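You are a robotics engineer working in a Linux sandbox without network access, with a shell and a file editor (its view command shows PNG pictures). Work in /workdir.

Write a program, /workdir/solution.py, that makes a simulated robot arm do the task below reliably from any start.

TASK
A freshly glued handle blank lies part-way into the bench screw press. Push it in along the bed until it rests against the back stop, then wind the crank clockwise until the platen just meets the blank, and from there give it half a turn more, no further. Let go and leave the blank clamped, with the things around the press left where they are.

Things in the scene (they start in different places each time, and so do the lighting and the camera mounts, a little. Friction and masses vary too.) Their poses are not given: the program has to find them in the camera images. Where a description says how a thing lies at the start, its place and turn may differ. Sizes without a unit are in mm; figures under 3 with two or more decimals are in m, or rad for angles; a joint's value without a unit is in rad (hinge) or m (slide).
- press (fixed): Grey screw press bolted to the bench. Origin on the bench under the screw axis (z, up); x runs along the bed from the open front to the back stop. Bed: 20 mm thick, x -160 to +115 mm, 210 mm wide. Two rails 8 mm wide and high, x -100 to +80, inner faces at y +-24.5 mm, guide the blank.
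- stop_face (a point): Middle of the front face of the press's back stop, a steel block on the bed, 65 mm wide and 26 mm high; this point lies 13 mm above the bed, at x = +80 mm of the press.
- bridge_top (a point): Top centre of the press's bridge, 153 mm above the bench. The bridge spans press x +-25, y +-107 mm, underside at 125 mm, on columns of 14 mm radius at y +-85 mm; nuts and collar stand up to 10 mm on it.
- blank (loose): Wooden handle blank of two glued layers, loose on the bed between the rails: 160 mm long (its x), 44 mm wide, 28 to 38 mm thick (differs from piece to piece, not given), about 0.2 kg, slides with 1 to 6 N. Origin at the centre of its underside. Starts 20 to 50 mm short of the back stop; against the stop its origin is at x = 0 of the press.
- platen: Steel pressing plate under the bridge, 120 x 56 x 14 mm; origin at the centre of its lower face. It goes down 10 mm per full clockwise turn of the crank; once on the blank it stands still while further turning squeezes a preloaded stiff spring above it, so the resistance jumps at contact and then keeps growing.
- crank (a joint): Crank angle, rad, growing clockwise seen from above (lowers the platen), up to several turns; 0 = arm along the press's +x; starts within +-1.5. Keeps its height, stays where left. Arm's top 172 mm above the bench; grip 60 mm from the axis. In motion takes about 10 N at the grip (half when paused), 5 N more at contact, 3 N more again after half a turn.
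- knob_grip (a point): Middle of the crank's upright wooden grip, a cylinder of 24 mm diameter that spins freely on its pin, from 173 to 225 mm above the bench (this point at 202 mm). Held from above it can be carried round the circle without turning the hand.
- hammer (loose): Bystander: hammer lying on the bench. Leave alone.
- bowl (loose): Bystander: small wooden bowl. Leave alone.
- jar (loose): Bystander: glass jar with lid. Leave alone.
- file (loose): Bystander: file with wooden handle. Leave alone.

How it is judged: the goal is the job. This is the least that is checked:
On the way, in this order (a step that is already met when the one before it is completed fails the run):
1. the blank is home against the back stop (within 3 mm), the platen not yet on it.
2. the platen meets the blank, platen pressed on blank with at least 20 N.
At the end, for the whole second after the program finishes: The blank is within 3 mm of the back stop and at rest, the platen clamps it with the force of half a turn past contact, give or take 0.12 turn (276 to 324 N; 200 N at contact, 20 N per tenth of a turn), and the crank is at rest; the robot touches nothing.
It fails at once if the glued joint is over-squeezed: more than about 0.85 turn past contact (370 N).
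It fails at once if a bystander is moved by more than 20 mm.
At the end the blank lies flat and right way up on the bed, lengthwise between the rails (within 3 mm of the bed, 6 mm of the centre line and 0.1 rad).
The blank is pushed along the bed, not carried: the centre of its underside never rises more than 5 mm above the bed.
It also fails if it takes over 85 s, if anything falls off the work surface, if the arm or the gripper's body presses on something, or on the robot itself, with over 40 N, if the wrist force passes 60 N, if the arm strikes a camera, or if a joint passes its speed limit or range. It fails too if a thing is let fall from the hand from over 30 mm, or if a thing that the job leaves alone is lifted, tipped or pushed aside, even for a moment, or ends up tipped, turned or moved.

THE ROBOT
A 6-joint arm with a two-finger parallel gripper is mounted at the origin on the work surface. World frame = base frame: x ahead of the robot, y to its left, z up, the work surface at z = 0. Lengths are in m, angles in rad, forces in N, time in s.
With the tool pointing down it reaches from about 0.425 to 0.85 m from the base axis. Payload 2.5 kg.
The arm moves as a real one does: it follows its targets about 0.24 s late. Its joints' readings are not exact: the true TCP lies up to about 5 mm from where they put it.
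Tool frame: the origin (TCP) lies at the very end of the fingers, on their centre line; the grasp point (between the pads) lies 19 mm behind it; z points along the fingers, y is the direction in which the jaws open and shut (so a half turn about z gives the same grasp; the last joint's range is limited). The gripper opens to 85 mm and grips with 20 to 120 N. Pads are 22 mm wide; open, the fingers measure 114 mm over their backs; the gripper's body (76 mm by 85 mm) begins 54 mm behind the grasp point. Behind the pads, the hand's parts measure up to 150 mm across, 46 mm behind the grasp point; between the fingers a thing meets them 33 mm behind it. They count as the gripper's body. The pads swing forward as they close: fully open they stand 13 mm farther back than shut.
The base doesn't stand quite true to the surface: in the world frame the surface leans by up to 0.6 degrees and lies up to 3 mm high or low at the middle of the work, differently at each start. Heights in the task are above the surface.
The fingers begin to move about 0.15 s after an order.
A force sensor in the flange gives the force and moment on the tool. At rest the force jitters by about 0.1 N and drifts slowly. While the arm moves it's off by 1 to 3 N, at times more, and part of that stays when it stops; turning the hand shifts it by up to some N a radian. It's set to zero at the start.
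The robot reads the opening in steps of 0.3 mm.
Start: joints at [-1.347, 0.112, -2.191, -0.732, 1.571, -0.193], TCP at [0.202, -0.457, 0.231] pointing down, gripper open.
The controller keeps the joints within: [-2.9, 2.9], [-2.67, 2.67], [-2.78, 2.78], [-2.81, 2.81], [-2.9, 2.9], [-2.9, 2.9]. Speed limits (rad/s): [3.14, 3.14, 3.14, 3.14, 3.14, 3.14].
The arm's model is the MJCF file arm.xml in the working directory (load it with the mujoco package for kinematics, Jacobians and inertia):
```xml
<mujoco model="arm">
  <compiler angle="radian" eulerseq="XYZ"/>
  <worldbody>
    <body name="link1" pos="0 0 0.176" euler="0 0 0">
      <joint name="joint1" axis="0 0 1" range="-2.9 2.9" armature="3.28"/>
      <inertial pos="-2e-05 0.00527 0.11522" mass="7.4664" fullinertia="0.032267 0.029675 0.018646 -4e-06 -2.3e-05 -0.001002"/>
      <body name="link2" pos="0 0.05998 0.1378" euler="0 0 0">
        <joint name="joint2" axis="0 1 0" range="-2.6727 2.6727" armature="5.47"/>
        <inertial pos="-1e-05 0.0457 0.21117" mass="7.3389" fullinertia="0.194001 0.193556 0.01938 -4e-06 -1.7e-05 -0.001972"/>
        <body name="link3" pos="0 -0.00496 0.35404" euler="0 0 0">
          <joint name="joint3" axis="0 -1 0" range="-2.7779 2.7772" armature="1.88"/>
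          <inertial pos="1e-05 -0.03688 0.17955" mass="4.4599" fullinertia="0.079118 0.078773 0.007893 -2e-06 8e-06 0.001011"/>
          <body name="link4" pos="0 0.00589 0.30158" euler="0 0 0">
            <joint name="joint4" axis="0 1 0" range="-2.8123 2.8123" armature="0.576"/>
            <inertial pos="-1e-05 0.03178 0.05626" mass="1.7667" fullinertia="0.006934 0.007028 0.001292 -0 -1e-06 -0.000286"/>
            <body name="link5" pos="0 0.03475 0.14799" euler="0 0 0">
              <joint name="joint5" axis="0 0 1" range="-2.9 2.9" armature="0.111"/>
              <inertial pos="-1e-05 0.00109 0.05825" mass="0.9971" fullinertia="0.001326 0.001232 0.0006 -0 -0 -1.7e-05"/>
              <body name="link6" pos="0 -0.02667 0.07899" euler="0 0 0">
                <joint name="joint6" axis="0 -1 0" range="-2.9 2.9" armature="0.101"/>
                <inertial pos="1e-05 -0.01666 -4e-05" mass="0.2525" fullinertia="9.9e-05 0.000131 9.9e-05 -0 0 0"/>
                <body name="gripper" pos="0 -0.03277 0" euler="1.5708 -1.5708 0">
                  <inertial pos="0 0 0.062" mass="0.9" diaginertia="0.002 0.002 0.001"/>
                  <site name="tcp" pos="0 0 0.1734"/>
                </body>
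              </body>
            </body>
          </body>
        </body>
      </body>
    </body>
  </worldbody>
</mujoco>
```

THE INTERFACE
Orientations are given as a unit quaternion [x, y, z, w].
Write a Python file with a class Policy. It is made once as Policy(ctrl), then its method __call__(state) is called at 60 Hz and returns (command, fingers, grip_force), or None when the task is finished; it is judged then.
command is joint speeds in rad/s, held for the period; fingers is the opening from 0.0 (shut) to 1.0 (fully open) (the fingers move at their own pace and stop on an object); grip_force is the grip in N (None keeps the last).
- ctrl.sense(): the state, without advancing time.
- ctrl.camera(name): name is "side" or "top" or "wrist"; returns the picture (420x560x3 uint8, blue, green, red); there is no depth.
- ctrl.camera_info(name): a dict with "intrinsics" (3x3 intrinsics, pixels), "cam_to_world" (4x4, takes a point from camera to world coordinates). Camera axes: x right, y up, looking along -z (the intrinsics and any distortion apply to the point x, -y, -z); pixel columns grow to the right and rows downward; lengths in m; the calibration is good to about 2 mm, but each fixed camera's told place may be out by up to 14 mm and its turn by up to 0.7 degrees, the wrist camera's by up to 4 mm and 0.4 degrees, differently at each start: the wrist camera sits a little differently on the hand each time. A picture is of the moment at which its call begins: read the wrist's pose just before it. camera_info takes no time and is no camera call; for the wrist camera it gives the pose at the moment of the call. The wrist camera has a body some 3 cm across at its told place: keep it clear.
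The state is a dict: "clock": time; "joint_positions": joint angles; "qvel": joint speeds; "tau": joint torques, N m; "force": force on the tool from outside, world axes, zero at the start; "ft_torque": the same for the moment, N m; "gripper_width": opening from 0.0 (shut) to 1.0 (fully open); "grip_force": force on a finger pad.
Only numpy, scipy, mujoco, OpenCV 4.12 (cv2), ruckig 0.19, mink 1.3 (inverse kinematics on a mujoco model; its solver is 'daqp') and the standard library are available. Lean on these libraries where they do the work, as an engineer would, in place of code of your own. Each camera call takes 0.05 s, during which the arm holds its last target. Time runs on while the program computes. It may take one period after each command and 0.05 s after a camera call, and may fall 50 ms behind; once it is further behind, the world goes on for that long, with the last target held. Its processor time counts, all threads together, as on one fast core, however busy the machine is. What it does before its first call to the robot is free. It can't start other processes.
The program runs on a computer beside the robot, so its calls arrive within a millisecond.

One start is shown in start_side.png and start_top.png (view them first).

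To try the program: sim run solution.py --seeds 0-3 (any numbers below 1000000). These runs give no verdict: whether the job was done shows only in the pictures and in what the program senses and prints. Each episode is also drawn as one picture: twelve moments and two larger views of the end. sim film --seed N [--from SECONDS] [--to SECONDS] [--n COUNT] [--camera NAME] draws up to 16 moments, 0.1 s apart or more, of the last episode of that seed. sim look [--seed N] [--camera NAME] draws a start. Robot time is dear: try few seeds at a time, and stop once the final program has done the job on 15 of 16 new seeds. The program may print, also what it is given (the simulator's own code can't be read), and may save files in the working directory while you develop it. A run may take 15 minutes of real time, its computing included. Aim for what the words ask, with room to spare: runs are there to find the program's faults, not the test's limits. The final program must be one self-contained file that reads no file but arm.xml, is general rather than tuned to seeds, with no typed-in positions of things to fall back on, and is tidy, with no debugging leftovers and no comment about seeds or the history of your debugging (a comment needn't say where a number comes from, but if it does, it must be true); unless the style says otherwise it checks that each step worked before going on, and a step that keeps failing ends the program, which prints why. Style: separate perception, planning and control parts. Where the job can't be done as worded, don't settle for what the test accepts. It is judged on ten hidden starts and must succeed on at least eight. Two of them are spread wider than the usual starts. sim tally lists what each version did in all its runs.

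View /workdir/start_side.png

View /workdir/start_top.png

```bash
cd /workdir; ls -la; sim --help; sim run --help; sim look --help; sim film --help; nproc; python -V
```

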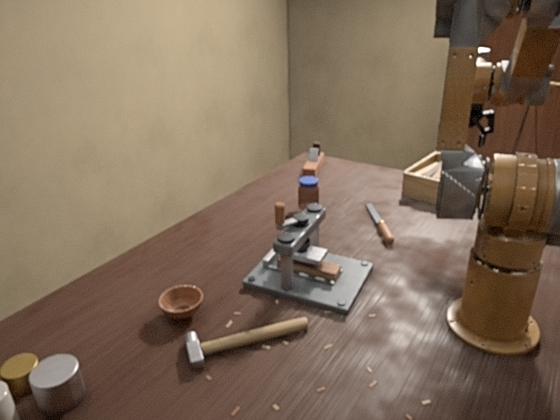

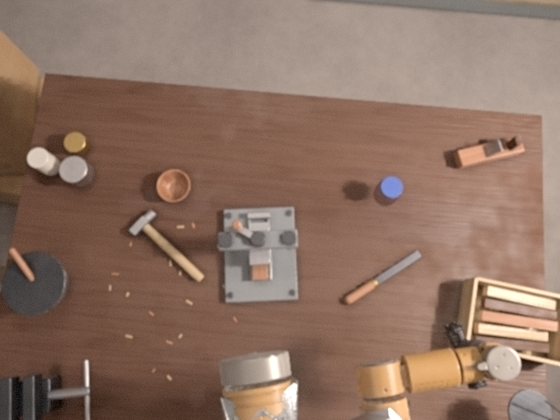

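```text
total 632
drwxr-xr-x  3 agent agent   4096 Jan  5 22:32 .
drwxr-xr-x 23 root  root    4096 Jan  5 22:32 ..
-rw-r--r--  1 agent agent   2103 Jan  1  1970 arm.xml
drwxr-xr-x  2 agent agent   4096 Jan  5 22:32 pics
-rw-r--r--  1 agent agent 325917 Jan  1  1970 start_side.png
-rw-r--r--  1 agent agent 302364 Jan  1  1970 start_top.png
usage: sim [-h] {run,look,film,tally} ...

positional arguments:
  {run,look,film,tally}

options:
  -h, --help            show this help message and exit
usage: sim run [-h] [--seeds SEEDS] [--film] program

positional arguments:
  program

options:
  -h, --help     show this help message and exit
  --seeds SEEDS
  --film
usage: sim look [-h] [--seed SEED] [--camera CAMERA]

options:
  -h, --help       show this help message and exit
  --seed SEED
  --camera CAMERA
usage: sim film [-h] [--seed SEED] [--from START] [--to STOP] [--n N]
                [--camera CAMERA]

options:
  -h, --help       show this help message and exit
  --seed SEED
  --from START
  --to STOP
  --n N
  --camera CAMERA
4
Python 3.13.15
```

```bash
cd /workdir; for s in 0 1 2 3 4 5 6 7; do sim look --seed $s --camera top; done; sim look --seed 0 --camera wrist; ls pics; sim tally
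```

```text
picture: /workdir/pics/look_1.png
picture: /workdir/pics/look_2.png
picture: /workdir/pics/look_3.png
picture: /workdir/pics/look_4.png
picture: /workdir/pics/look_5.png
picture: /workdir/pics/look_6.png
picture: /workdir/pics/look_7.png
picture: /workdir/pics/look_8.png
picture: /workdir/pics/look_9.png
look_1.png
look_2.png
look_3.png
look_4.png
look_5.png
look_6.png
look_7.png
look_8.png
look_9.png
no runs yet
```

```bash
cd /workdir; python -c "
import cv2,numpy as np
im=[cv2.imread(f'pics/look_{i}.png') for i in range(1,10)]
print(im[0].shape)
cv2.imwrite('m.png',np.vstack([np.hstack(im[i*3:i*3+3]) for i in range(3)]))"
```

View /workdir/m.png

```text
(420, 560, 3)
```

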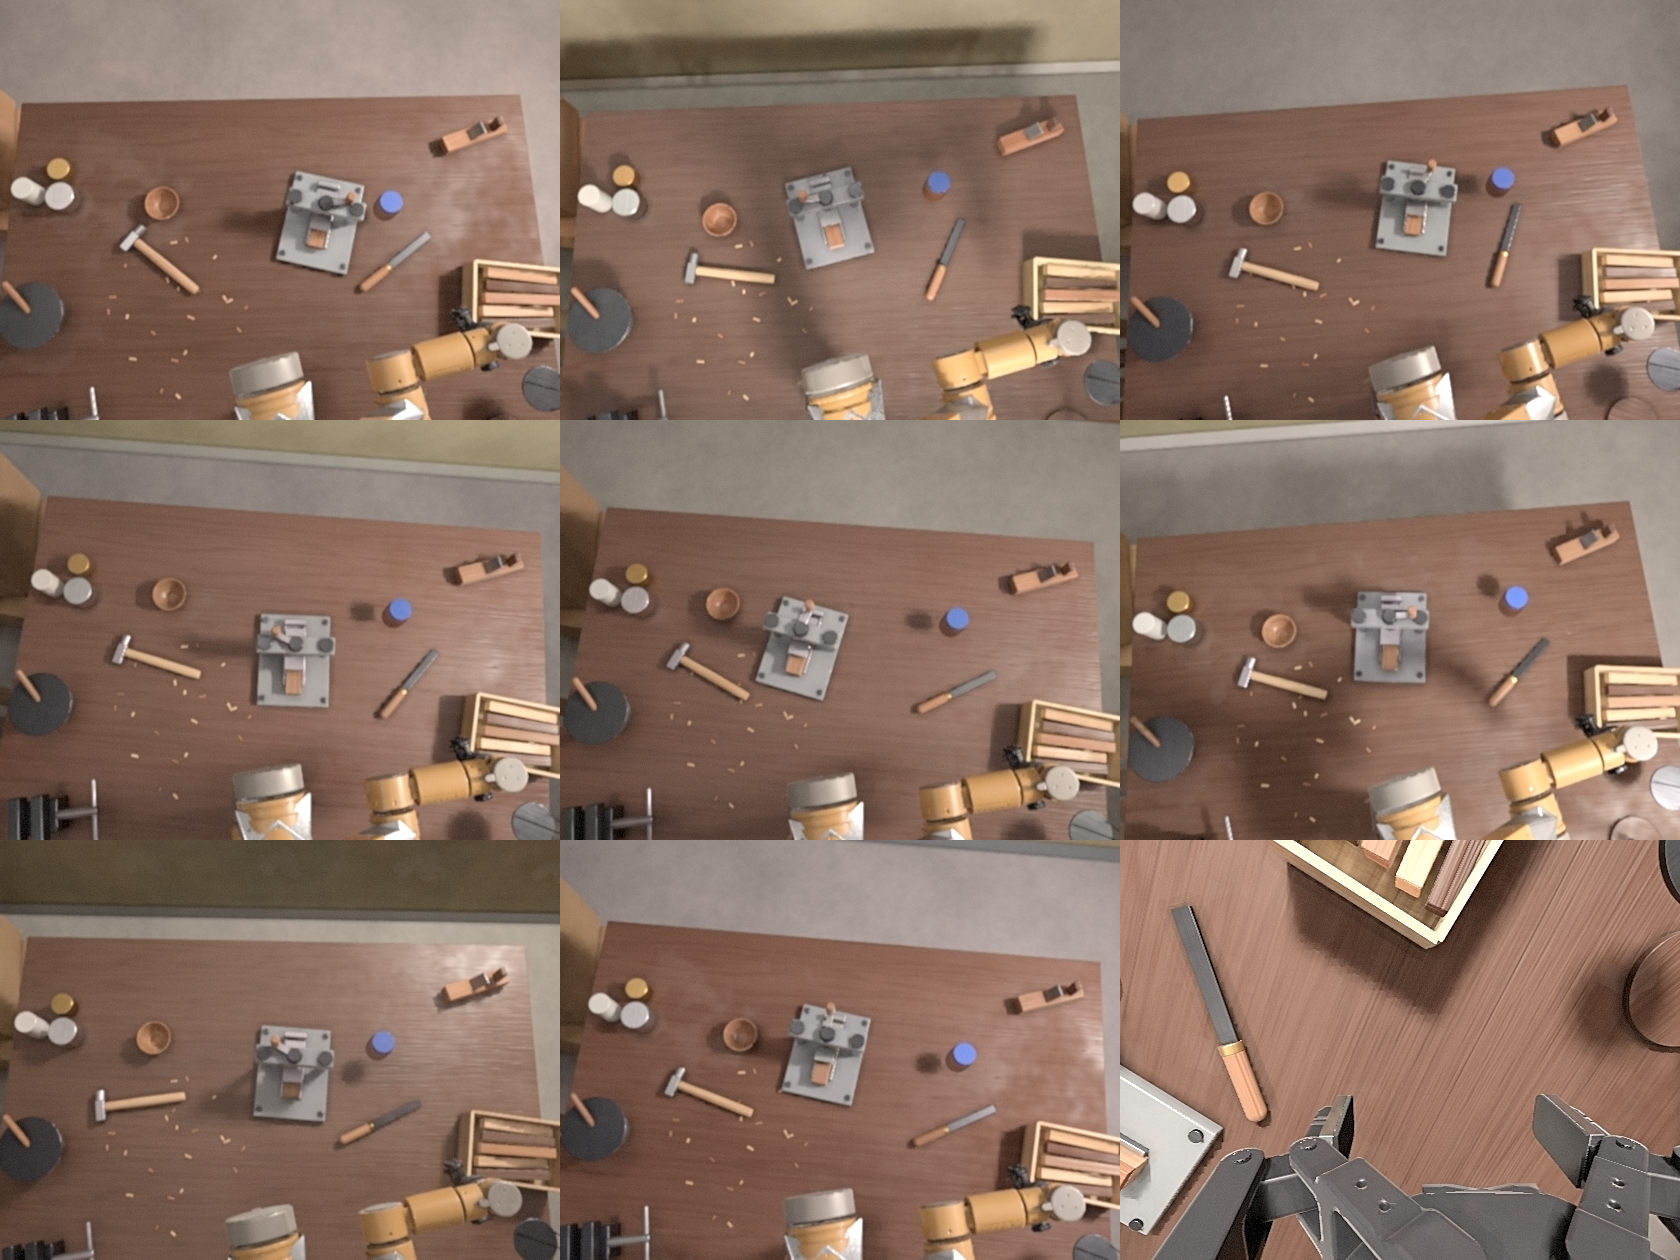

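```bash
cd /workdir; mkdir -p data; cat > probe0.py <<'E'
import numpy as np, mujoco, pickle, time
np.set_printoptions(precision=4,suppress=True)
class Policy:
    def __init__(s,c):
        st=c.sense(); print(st)
        m=mujoco.MjModel.from_xml_path('arm.xml'); d=mujoco.MjData(m); d.qpos[:]=st['joint_positions']; mujoco.mj_forward(m,d)
        T=np.eye(4); T[:3,:3]=d.site_xmat[0].reshape(3,3); T[:3,3]=d.site_xpos[0]; print(T)
        o={}
        for n in ('top','side','wrist'):
            i=c.camera_info(n); print(n,i); o[n]=(c.camera(n),i)
        print(np.linalg.inv(T)@np.array(i['cam_to_world']))
        pickle.dump(o,open('data/p0.pkl','wb'))
    def __call__(s,st): return None
E
sim run probe0.py --seeds 0; ls data
```

```text
seed 0: ran (1.45 s)
  peaks (forces smoothed over 0.04 s; joint_speed as a share of its limit): {'wrist_N': 0.03, 'joint_speed': 0.0}
  printed:
    {'clock': 0.0, 'joint_positions': array([-1.3475,  0.1115, -2.191 , -0.7271,  1.5708, -0.1926]), 'qvel': array([ 0.0009, -0.0002, -0.0004, -0.0003, -0.0008,  0.0002]), 'tau': array([ -0.0848, -30.1535,  22.3914,  -5.8544,  -0.0029,   0.0022]), 'force': array([0., 0., 0.]), 'ft_torque': array([-0.    , -0.0007,  0.0004]), 'grip_force': 0.0, 'gripper_width': 1.0016861826697891}
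    [[ 0.404  -0.9148 -0.001   0.2017]
     [-0.9148 -0.404   0.0045 -0.4563]
     [-0.0045 -0.0009 -1.      0.2302]
     [ 0.      0.      0.      1.    ]]
    top {'intrinsics': array([[494.6894,   0.    , 281.5072],
           [  0.    , 494.6894, 209.2597],
           [  0.    ,   0.    ,   1.    ]]), 'cam_to_world': array([[-0.027 ,  0.974 , -0.2249,  0.2528],
           [-0.9996, -0.0282, -0.0022, -0.0306],
           [-0.0084,  0.2247,  0.9744,  1.4676],
           [ 0.    ,  0.    ,  0.    ,  1.    ]])}
    side {'intrinsics': array([[453.3515,   0.    , 279.5124],
           [  0.    , 453.3515, 207.7912],
           [  0.    ,   0.    ,   1.    ]]), 'cam_to_world': array([[-0.8239,  0.2606, -0.5032, -0.0462],
           [-0.5665, -0.3535,  0.7444,  0.8681],
           [ 0.0161,  0.8984,  0.4389,  0.6498],
           [ 0.    ,  0.    ,  0.    ,  1.    ]])}
    wrist {'intrinsics': array([[298.2003,   0.    , 277.9223],
           [  0.    , 298.2003, 204.4695],
           [  0.    ,   0.    ,   1.    ]]), 'cam_to_world': array([[-0.9152,  0.389 ,  0.1055,  0.2484],
           [-0.403 , -0.8827, -0.2416, -0.5075],
           [-0.0009, -0.2636,  0.9646,  0.3734],
           [ 0.    ,  0.    ,  0.    ,  1.    ]])}
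    [[-0.001   0.9658  0.2592  0.065 ]
     [ 1.      0.001   0.0002 -0.0222]
     [-0.      0.2592 -0.9658 -0.1435]
     [ 0.      0.      0.      1.    ]]
1 run
p0.pkl
```

```bash
cd /workdir; cat > coarse_test.py <<'E'
import cv2,numpy as np,pickle
o=pickle.load(open('data/p0.pkl','rb')); img,info=o['top']
K=info['intrinsics'];T=info['cam_to_world']
def proj(P):
    c=(P-T[:3,3])@T[:3,:3]*[1,-1,-1]; u=c@K.T; return u[...,:2]/u[...,2:]
xs=np.arange(.2,1.0,.004);ys=np.arange(-.55,.55,.004)
X,Y=np.meshgrid(xs,ys);uv=proj(np.dstack([X,Y,X*0+.02])).astype('f4')
rows=[]
for i in range(1,9):
    im=cv2.imread(f'pics/look_{i}.png'); b=cv2.remap(im,uv,None,cv2.INTER_LINEAR).astype('f4')
    w=(b[...,2]-b[...,1])/(b[...,2]+b[...,1]+10)
    rows.append(np.vstack([b.astype('u1'),cv2.cvtColor(np.clip(w*1000+50,0,255).astype('u1'),cv2.COLOR_GRAY2BGR)]))
    m=(w<.06).astype('u1'); n,l,st,ce=cv2.connectedComponentsWithStats(m)
    print([(st[k,4],(ce[k]*.004+[.2,-.55]).round(3)) for k in range(1,n) if 2000<st[k,4]<5000])
cv2.imwrite('m.png',np.hstack(rows))
E
python coarse_test.py
```

View /workdir/m.png

```text
[(np.int32(3138), array([ 0.975, -0.031])), (np.int32(3522), array([ 0.55 , -0.143]))]
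[(np.int32(4331), array([0.966, 0.011])), (np.int32(3372), array([0.569, 0.011]))]
[(np.int32(3789), array([0.969, 0.08 ])), (np.int32(3414), array([ 0.596, -0.07 ]))]
[(np.int32(2023), array([ 0.969, -0.3  ])), (np.int32(3323), array([ 0.499, -0.063]))]
[(np.int32(4227), array([ 0.958, -0.18 ])), (np.int32(3358), array([0.541, 0.093]))]
[(np.int32(3174), array([0.972, 0.107])), (np.int32(3302), array([0.574, 0.009]))]
[(np.int32(3824), array([ 0.968, -0.1  ])), (np.int32(3461), array([ 0.518, -0.06 ]))]
[(np.int32(3374), array([ 0.96 , -0.239])), (np.int32(3404), array([0.58 , 0.019]))]
```

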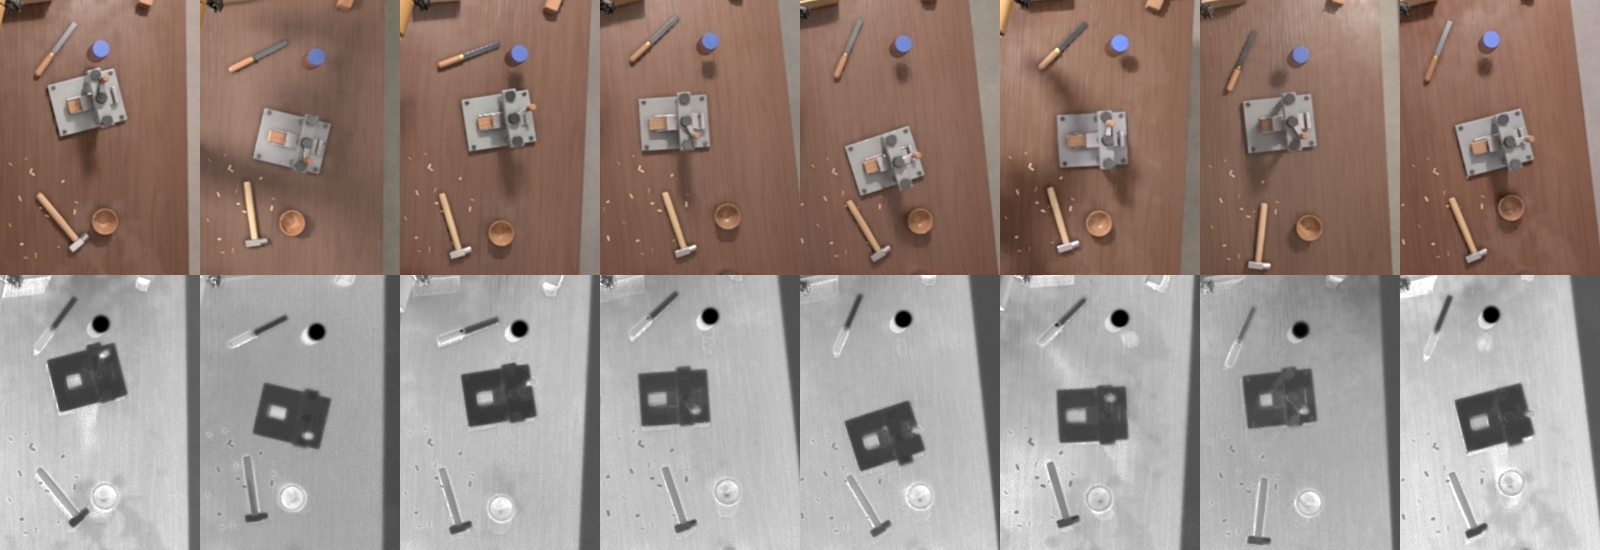

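```bash
cd /workdir; cat > probe1.py <<'E'
import numpy as np, mujoco, pickle, time, cv2, mink
from ruckig import Ruckig, InputParameter, Trajectory
from scipy.spatial.transform import Rotation as Rot
np.set_printoptions(precision=4,suppress=True)
DT=1/60
def coarse(img,info):
    K=info['intrinsics'];T=info['cam_to_world']
    c=.006
    X,Y=np.meshgrid(np.arange(.15,1.05,c),np.arange(-.6,.6,c))
    u=((np.dstack([X,Y,X*0+.02])-T[:3,3])@T[:3,:3]*[1,-1,-1])@K.T
    b=cv2.remap(img,(u[...,:2]/u[...,2:]).astype('f4'),None,cv2.INTER_LINEAR).astype('f4')
    w=np.clip((b[...,2]-b[...,1])/(b[...,2]+b[...,1]+10),0,.15)
    g=np.arange(-34,35)*c; x,y=np.meshgrid(g,g); best=(-1e9,)
    for a in np.arange(-1.2,1.21,.05):
        px=x*np.cos(a)+y*np.sin(a);py=-x*np.sin(a)+y*np.cos(a)
        d=np.maximum(abs(px)-.1375,abs(py)-.105); i=d<0; o=(d>=0)&(d<.025)
        r=cv2.matchTemplate(w,(o/o.sum()-i/i.sum()).astype('f4'),cv2.TM_CCORR); _,v,_,l=cv2.minMaxLoc(r)
        if v>best[0]: best=(v,X[0,l[0]+34]+.0225*np.cos(a),Y[l[1]+34,0]+.0225*np.sin(a),a)
    return best
class Policy:
    def __init__(s,c):
        s.m=mujoco.MjModel.from_xml_path('arm.xml'); s.cf=mink.Configuration(s.m); s.t=mink.FrameTask('tcp','site',1,.3); s.c=c; s.log=[];s.f=1
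        s.ik(np.ones(6),np.array([.5,0,.3]),0)
        s.g=s.run()
    def ik(s,q,p,yaw):
        s.cf.update(q); R=(Rot.from_euler('z',yaw)*Rot.from_euler('x',np.pi)).as_matrix()
        s.t.set_target(mink.SE3.from_rotation_and_translation(mink.SO3.from_matrix(R),p))
        for i in range(25): s.cf.integrate_inplace(mink.solve_ik(s.cf,[s.t],1,'daqp',damping=1e-3),.5 if i<10 else 1)
        return s.cf.q.copy()
    def move(s,q):
        i=InputParameter(6); i.current_position=s.q; i.target_position=q; i.max_velocity=[1.2]*6;i.max_acceleration=[2.5]*6;i.max_jerk=[12]*6
        t=Trajectory(6); Ruckig(6).calculate(i,t)
        for k in np.arange(DT,t.duration+.8,DT):
            n=np.array(t.at_time(min(k,t.duration))[0]); v=(n-s.q)/DT; s.q=n; yield v
    def run(s):
        s.q=s.st['joint_positions'].copy(); c=s.c
        top=(c.camera('top'),c.camera_info('top')); b=coarse(*top); print(b,s.st['clock'])
        R=Rot.from_euler('z',b[3]); o=np.array([b[1],b[2],0]); views=[]
        for p in [(-.08,-.04,.29),(-.08,.05,.29),(-.04,-.02,.29)]:
            if len(views)==2: s.f=0
            yield from s.move(s.ik(s.q,o+R.apply(p),b[3]))
            i=c.camera_info('wrist'); views.append((c.camera('wrist'),i,s.st)); print(s.st['clock'],s.q,s.st['joint_positions']-s.q,s.st['force'])
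        pickle.dump(dict(top=top,b=b,views=views,log=s.log),open('data/v_%d.pkl'%(top[1]['intrinsics'][0,0]*100),'wb'))
    def __call__(s,st):
        s.st=st; v=next(s.g,None)
        if v is None: return None
        s.log.append((st,s.q.copy())); return v,s.f,40
E
sim run probe1.py --seeds 0-3; python -c "
import pickle,glob,cv2,numpy as np
cv2.imwrite('m.png',np.vstack([np.hstack([v[0] for v in pickle.load(open(f,'rb'))['views']]) for f in sorted(glob.glob('data/v_*'))]))
import matplotlib"
```

View /workdir/m.png

```text
seed 0: ran (6.72 s)
  peaks (forces smoothed over 0.04 s; joint_speed as a share of its limit): {'wrist_N': 1.37, 'joint_speed': 0.35}
  printed:
    (0.08976143598556519, np.float64(0.5678005294884899), np.float64(-0.14956658908322631), np.float64(-0.2499999999999991)) 0.0
    2.2167 [-0.5264  0.0242 -2.0478 -0.5012  1.5708 -0.2764] [-0.0003  0.0001 -0.     -0.0046  0.      0.0001] [-6.0165 -1.4995 -0.7289]
    3.8333 [-0.3494  0.0245 -2.0475 -0.5012  1.5708 -0.0994] [-0.0003 -0.0003  0.0002 -0.0046  0.      0.    ] [-6.2854 -1.8814 -0.1876]
    5.3667 [-0.4702  0.1309 -1.93   -0.4901  1.5708 -0.2202] [ 0.0002 -0.0002 -0.0001 -0.0046  0.0001  0.0001] [-5.8494 -1.2143 -0.1186]
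seed 1: ran (7.02 s)
  peaks (forces smoothed over 0.04 s; joint_speed as a share of its limit): {'wrist_N': 1.38, 'joint_speed': 0.38}
  printed:
    (0.071804940700531, np.float64(0.5740514980014283), np.float64(0.0464700599428895), np.float64(0.2000000000000013)) 0.0
    2.4833 [-0.2082  0.0087 -2.0636 -0.5015  1.5708 -0.4082] [-0.0003  0.      0.0069 -0.0045  0.     -0.    ] [ 1.2889  5.8877 -0.5514]
    4.1 [-0.0332 -0.0245 -2.0965 -0.5012  1.5708 -0.2332] [-0.0002  0.      0.0071 -0.0043 -0.     -0.0001] [ 1.342   5.8339 -0.4918]
    5.6667 [-0.1433  0.1077 -1.9569 -0.4938  1.5708 -0.3433] [ 0.0002 -0.0002  0.0069 -0.0045 -0.      0.    ] [0.9492 6.0543 0.3956]
seed 2: ran (6.85 s)
  peaks (forces smoothed over 0.04 s; joint_speed as a share of its limit): {'wrist_N': 1.41, 'joint_speed': 0.37}
  printed:
    (0.09292880445718765, np.float64(0.6220514980014283), np.float64(-0.07047005994288837), np.float64(-0.19999999999999907)) 0.0
    2.3667 [-0.3501  0.1205 -1.9422 -0.4919  1.5708 -0.1501] [-0.0004 -0.005   0.007  -0.0045  0.     -0.0001] [-0.3355  1.2129  0.1746]
    3.9667 [-0.1837  0.1469 -1.9111 -0.4872  1.5708  0.0163] [-0.0004 -0.005   0.0072 -0.0045  0.     -0.0001] [-0.1279  0.7748  0.524 ]
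    5.5 [-0.3053  0.2294 -1.8082 -0.4668  1.5708 -0.1053] [ 0.0001 -0.0051  0.0072 -0.0045  0.      0.    ] [-0.4137  1.5989  0.1243]
seed 3: ran (6.88 s)
  peaks (forces smoothed over 0.04 s; joint_speed as a share of its limit): {'wrist_N': 1.3, 'joint_speed': 0.36}
  printed:
    (0.08458934724330902, np.float64(0.49647188085888705), np.float64(-0.0468754686914092), np.float64(0.050000000000001155)) 0.0
    2.2833 [-0.4389 -0.2238 -2.2631 -0.4685  1.5708 -0.4889] [-0.0004 -0.0048  0.0001 -0.0046  0.      0.0001] [-1.5515 -0.1131 -0.6606]
    3.9333 [-0.2354 -0.2725 -2.2961 -0.4528  1.5708 -0.2854] [-0.0004 -0.0049  0.0001 -0.0045  0.     -0.0001] [-1.5979 -0.0356 -0.3477]
    5.5333 [-0.3576 -0.1131 -2.177  -0.493   1.5708 -0.4076] [ 0.0001 -0.0051 -0.     -0.0044 -0.0002  0.0001] [-1.4145  0.6581 -0.6668]
seed 0 drawn, picture: /workdir/pics/film_5_0.png
seed 1 drawn, picture: /workdir/pics/film_5_1.png
seed 2 drawn, picture: /workdir/pics/film_5_2.png
seed 3 drawn, picture: /workdir/pics/film_5_3.png
4 run
Traceback (most recent call last):
  File "<string>", line 4, in <module>
    import matplotlib
ModuleNotFoundError: No module named 'matplotlib'
```

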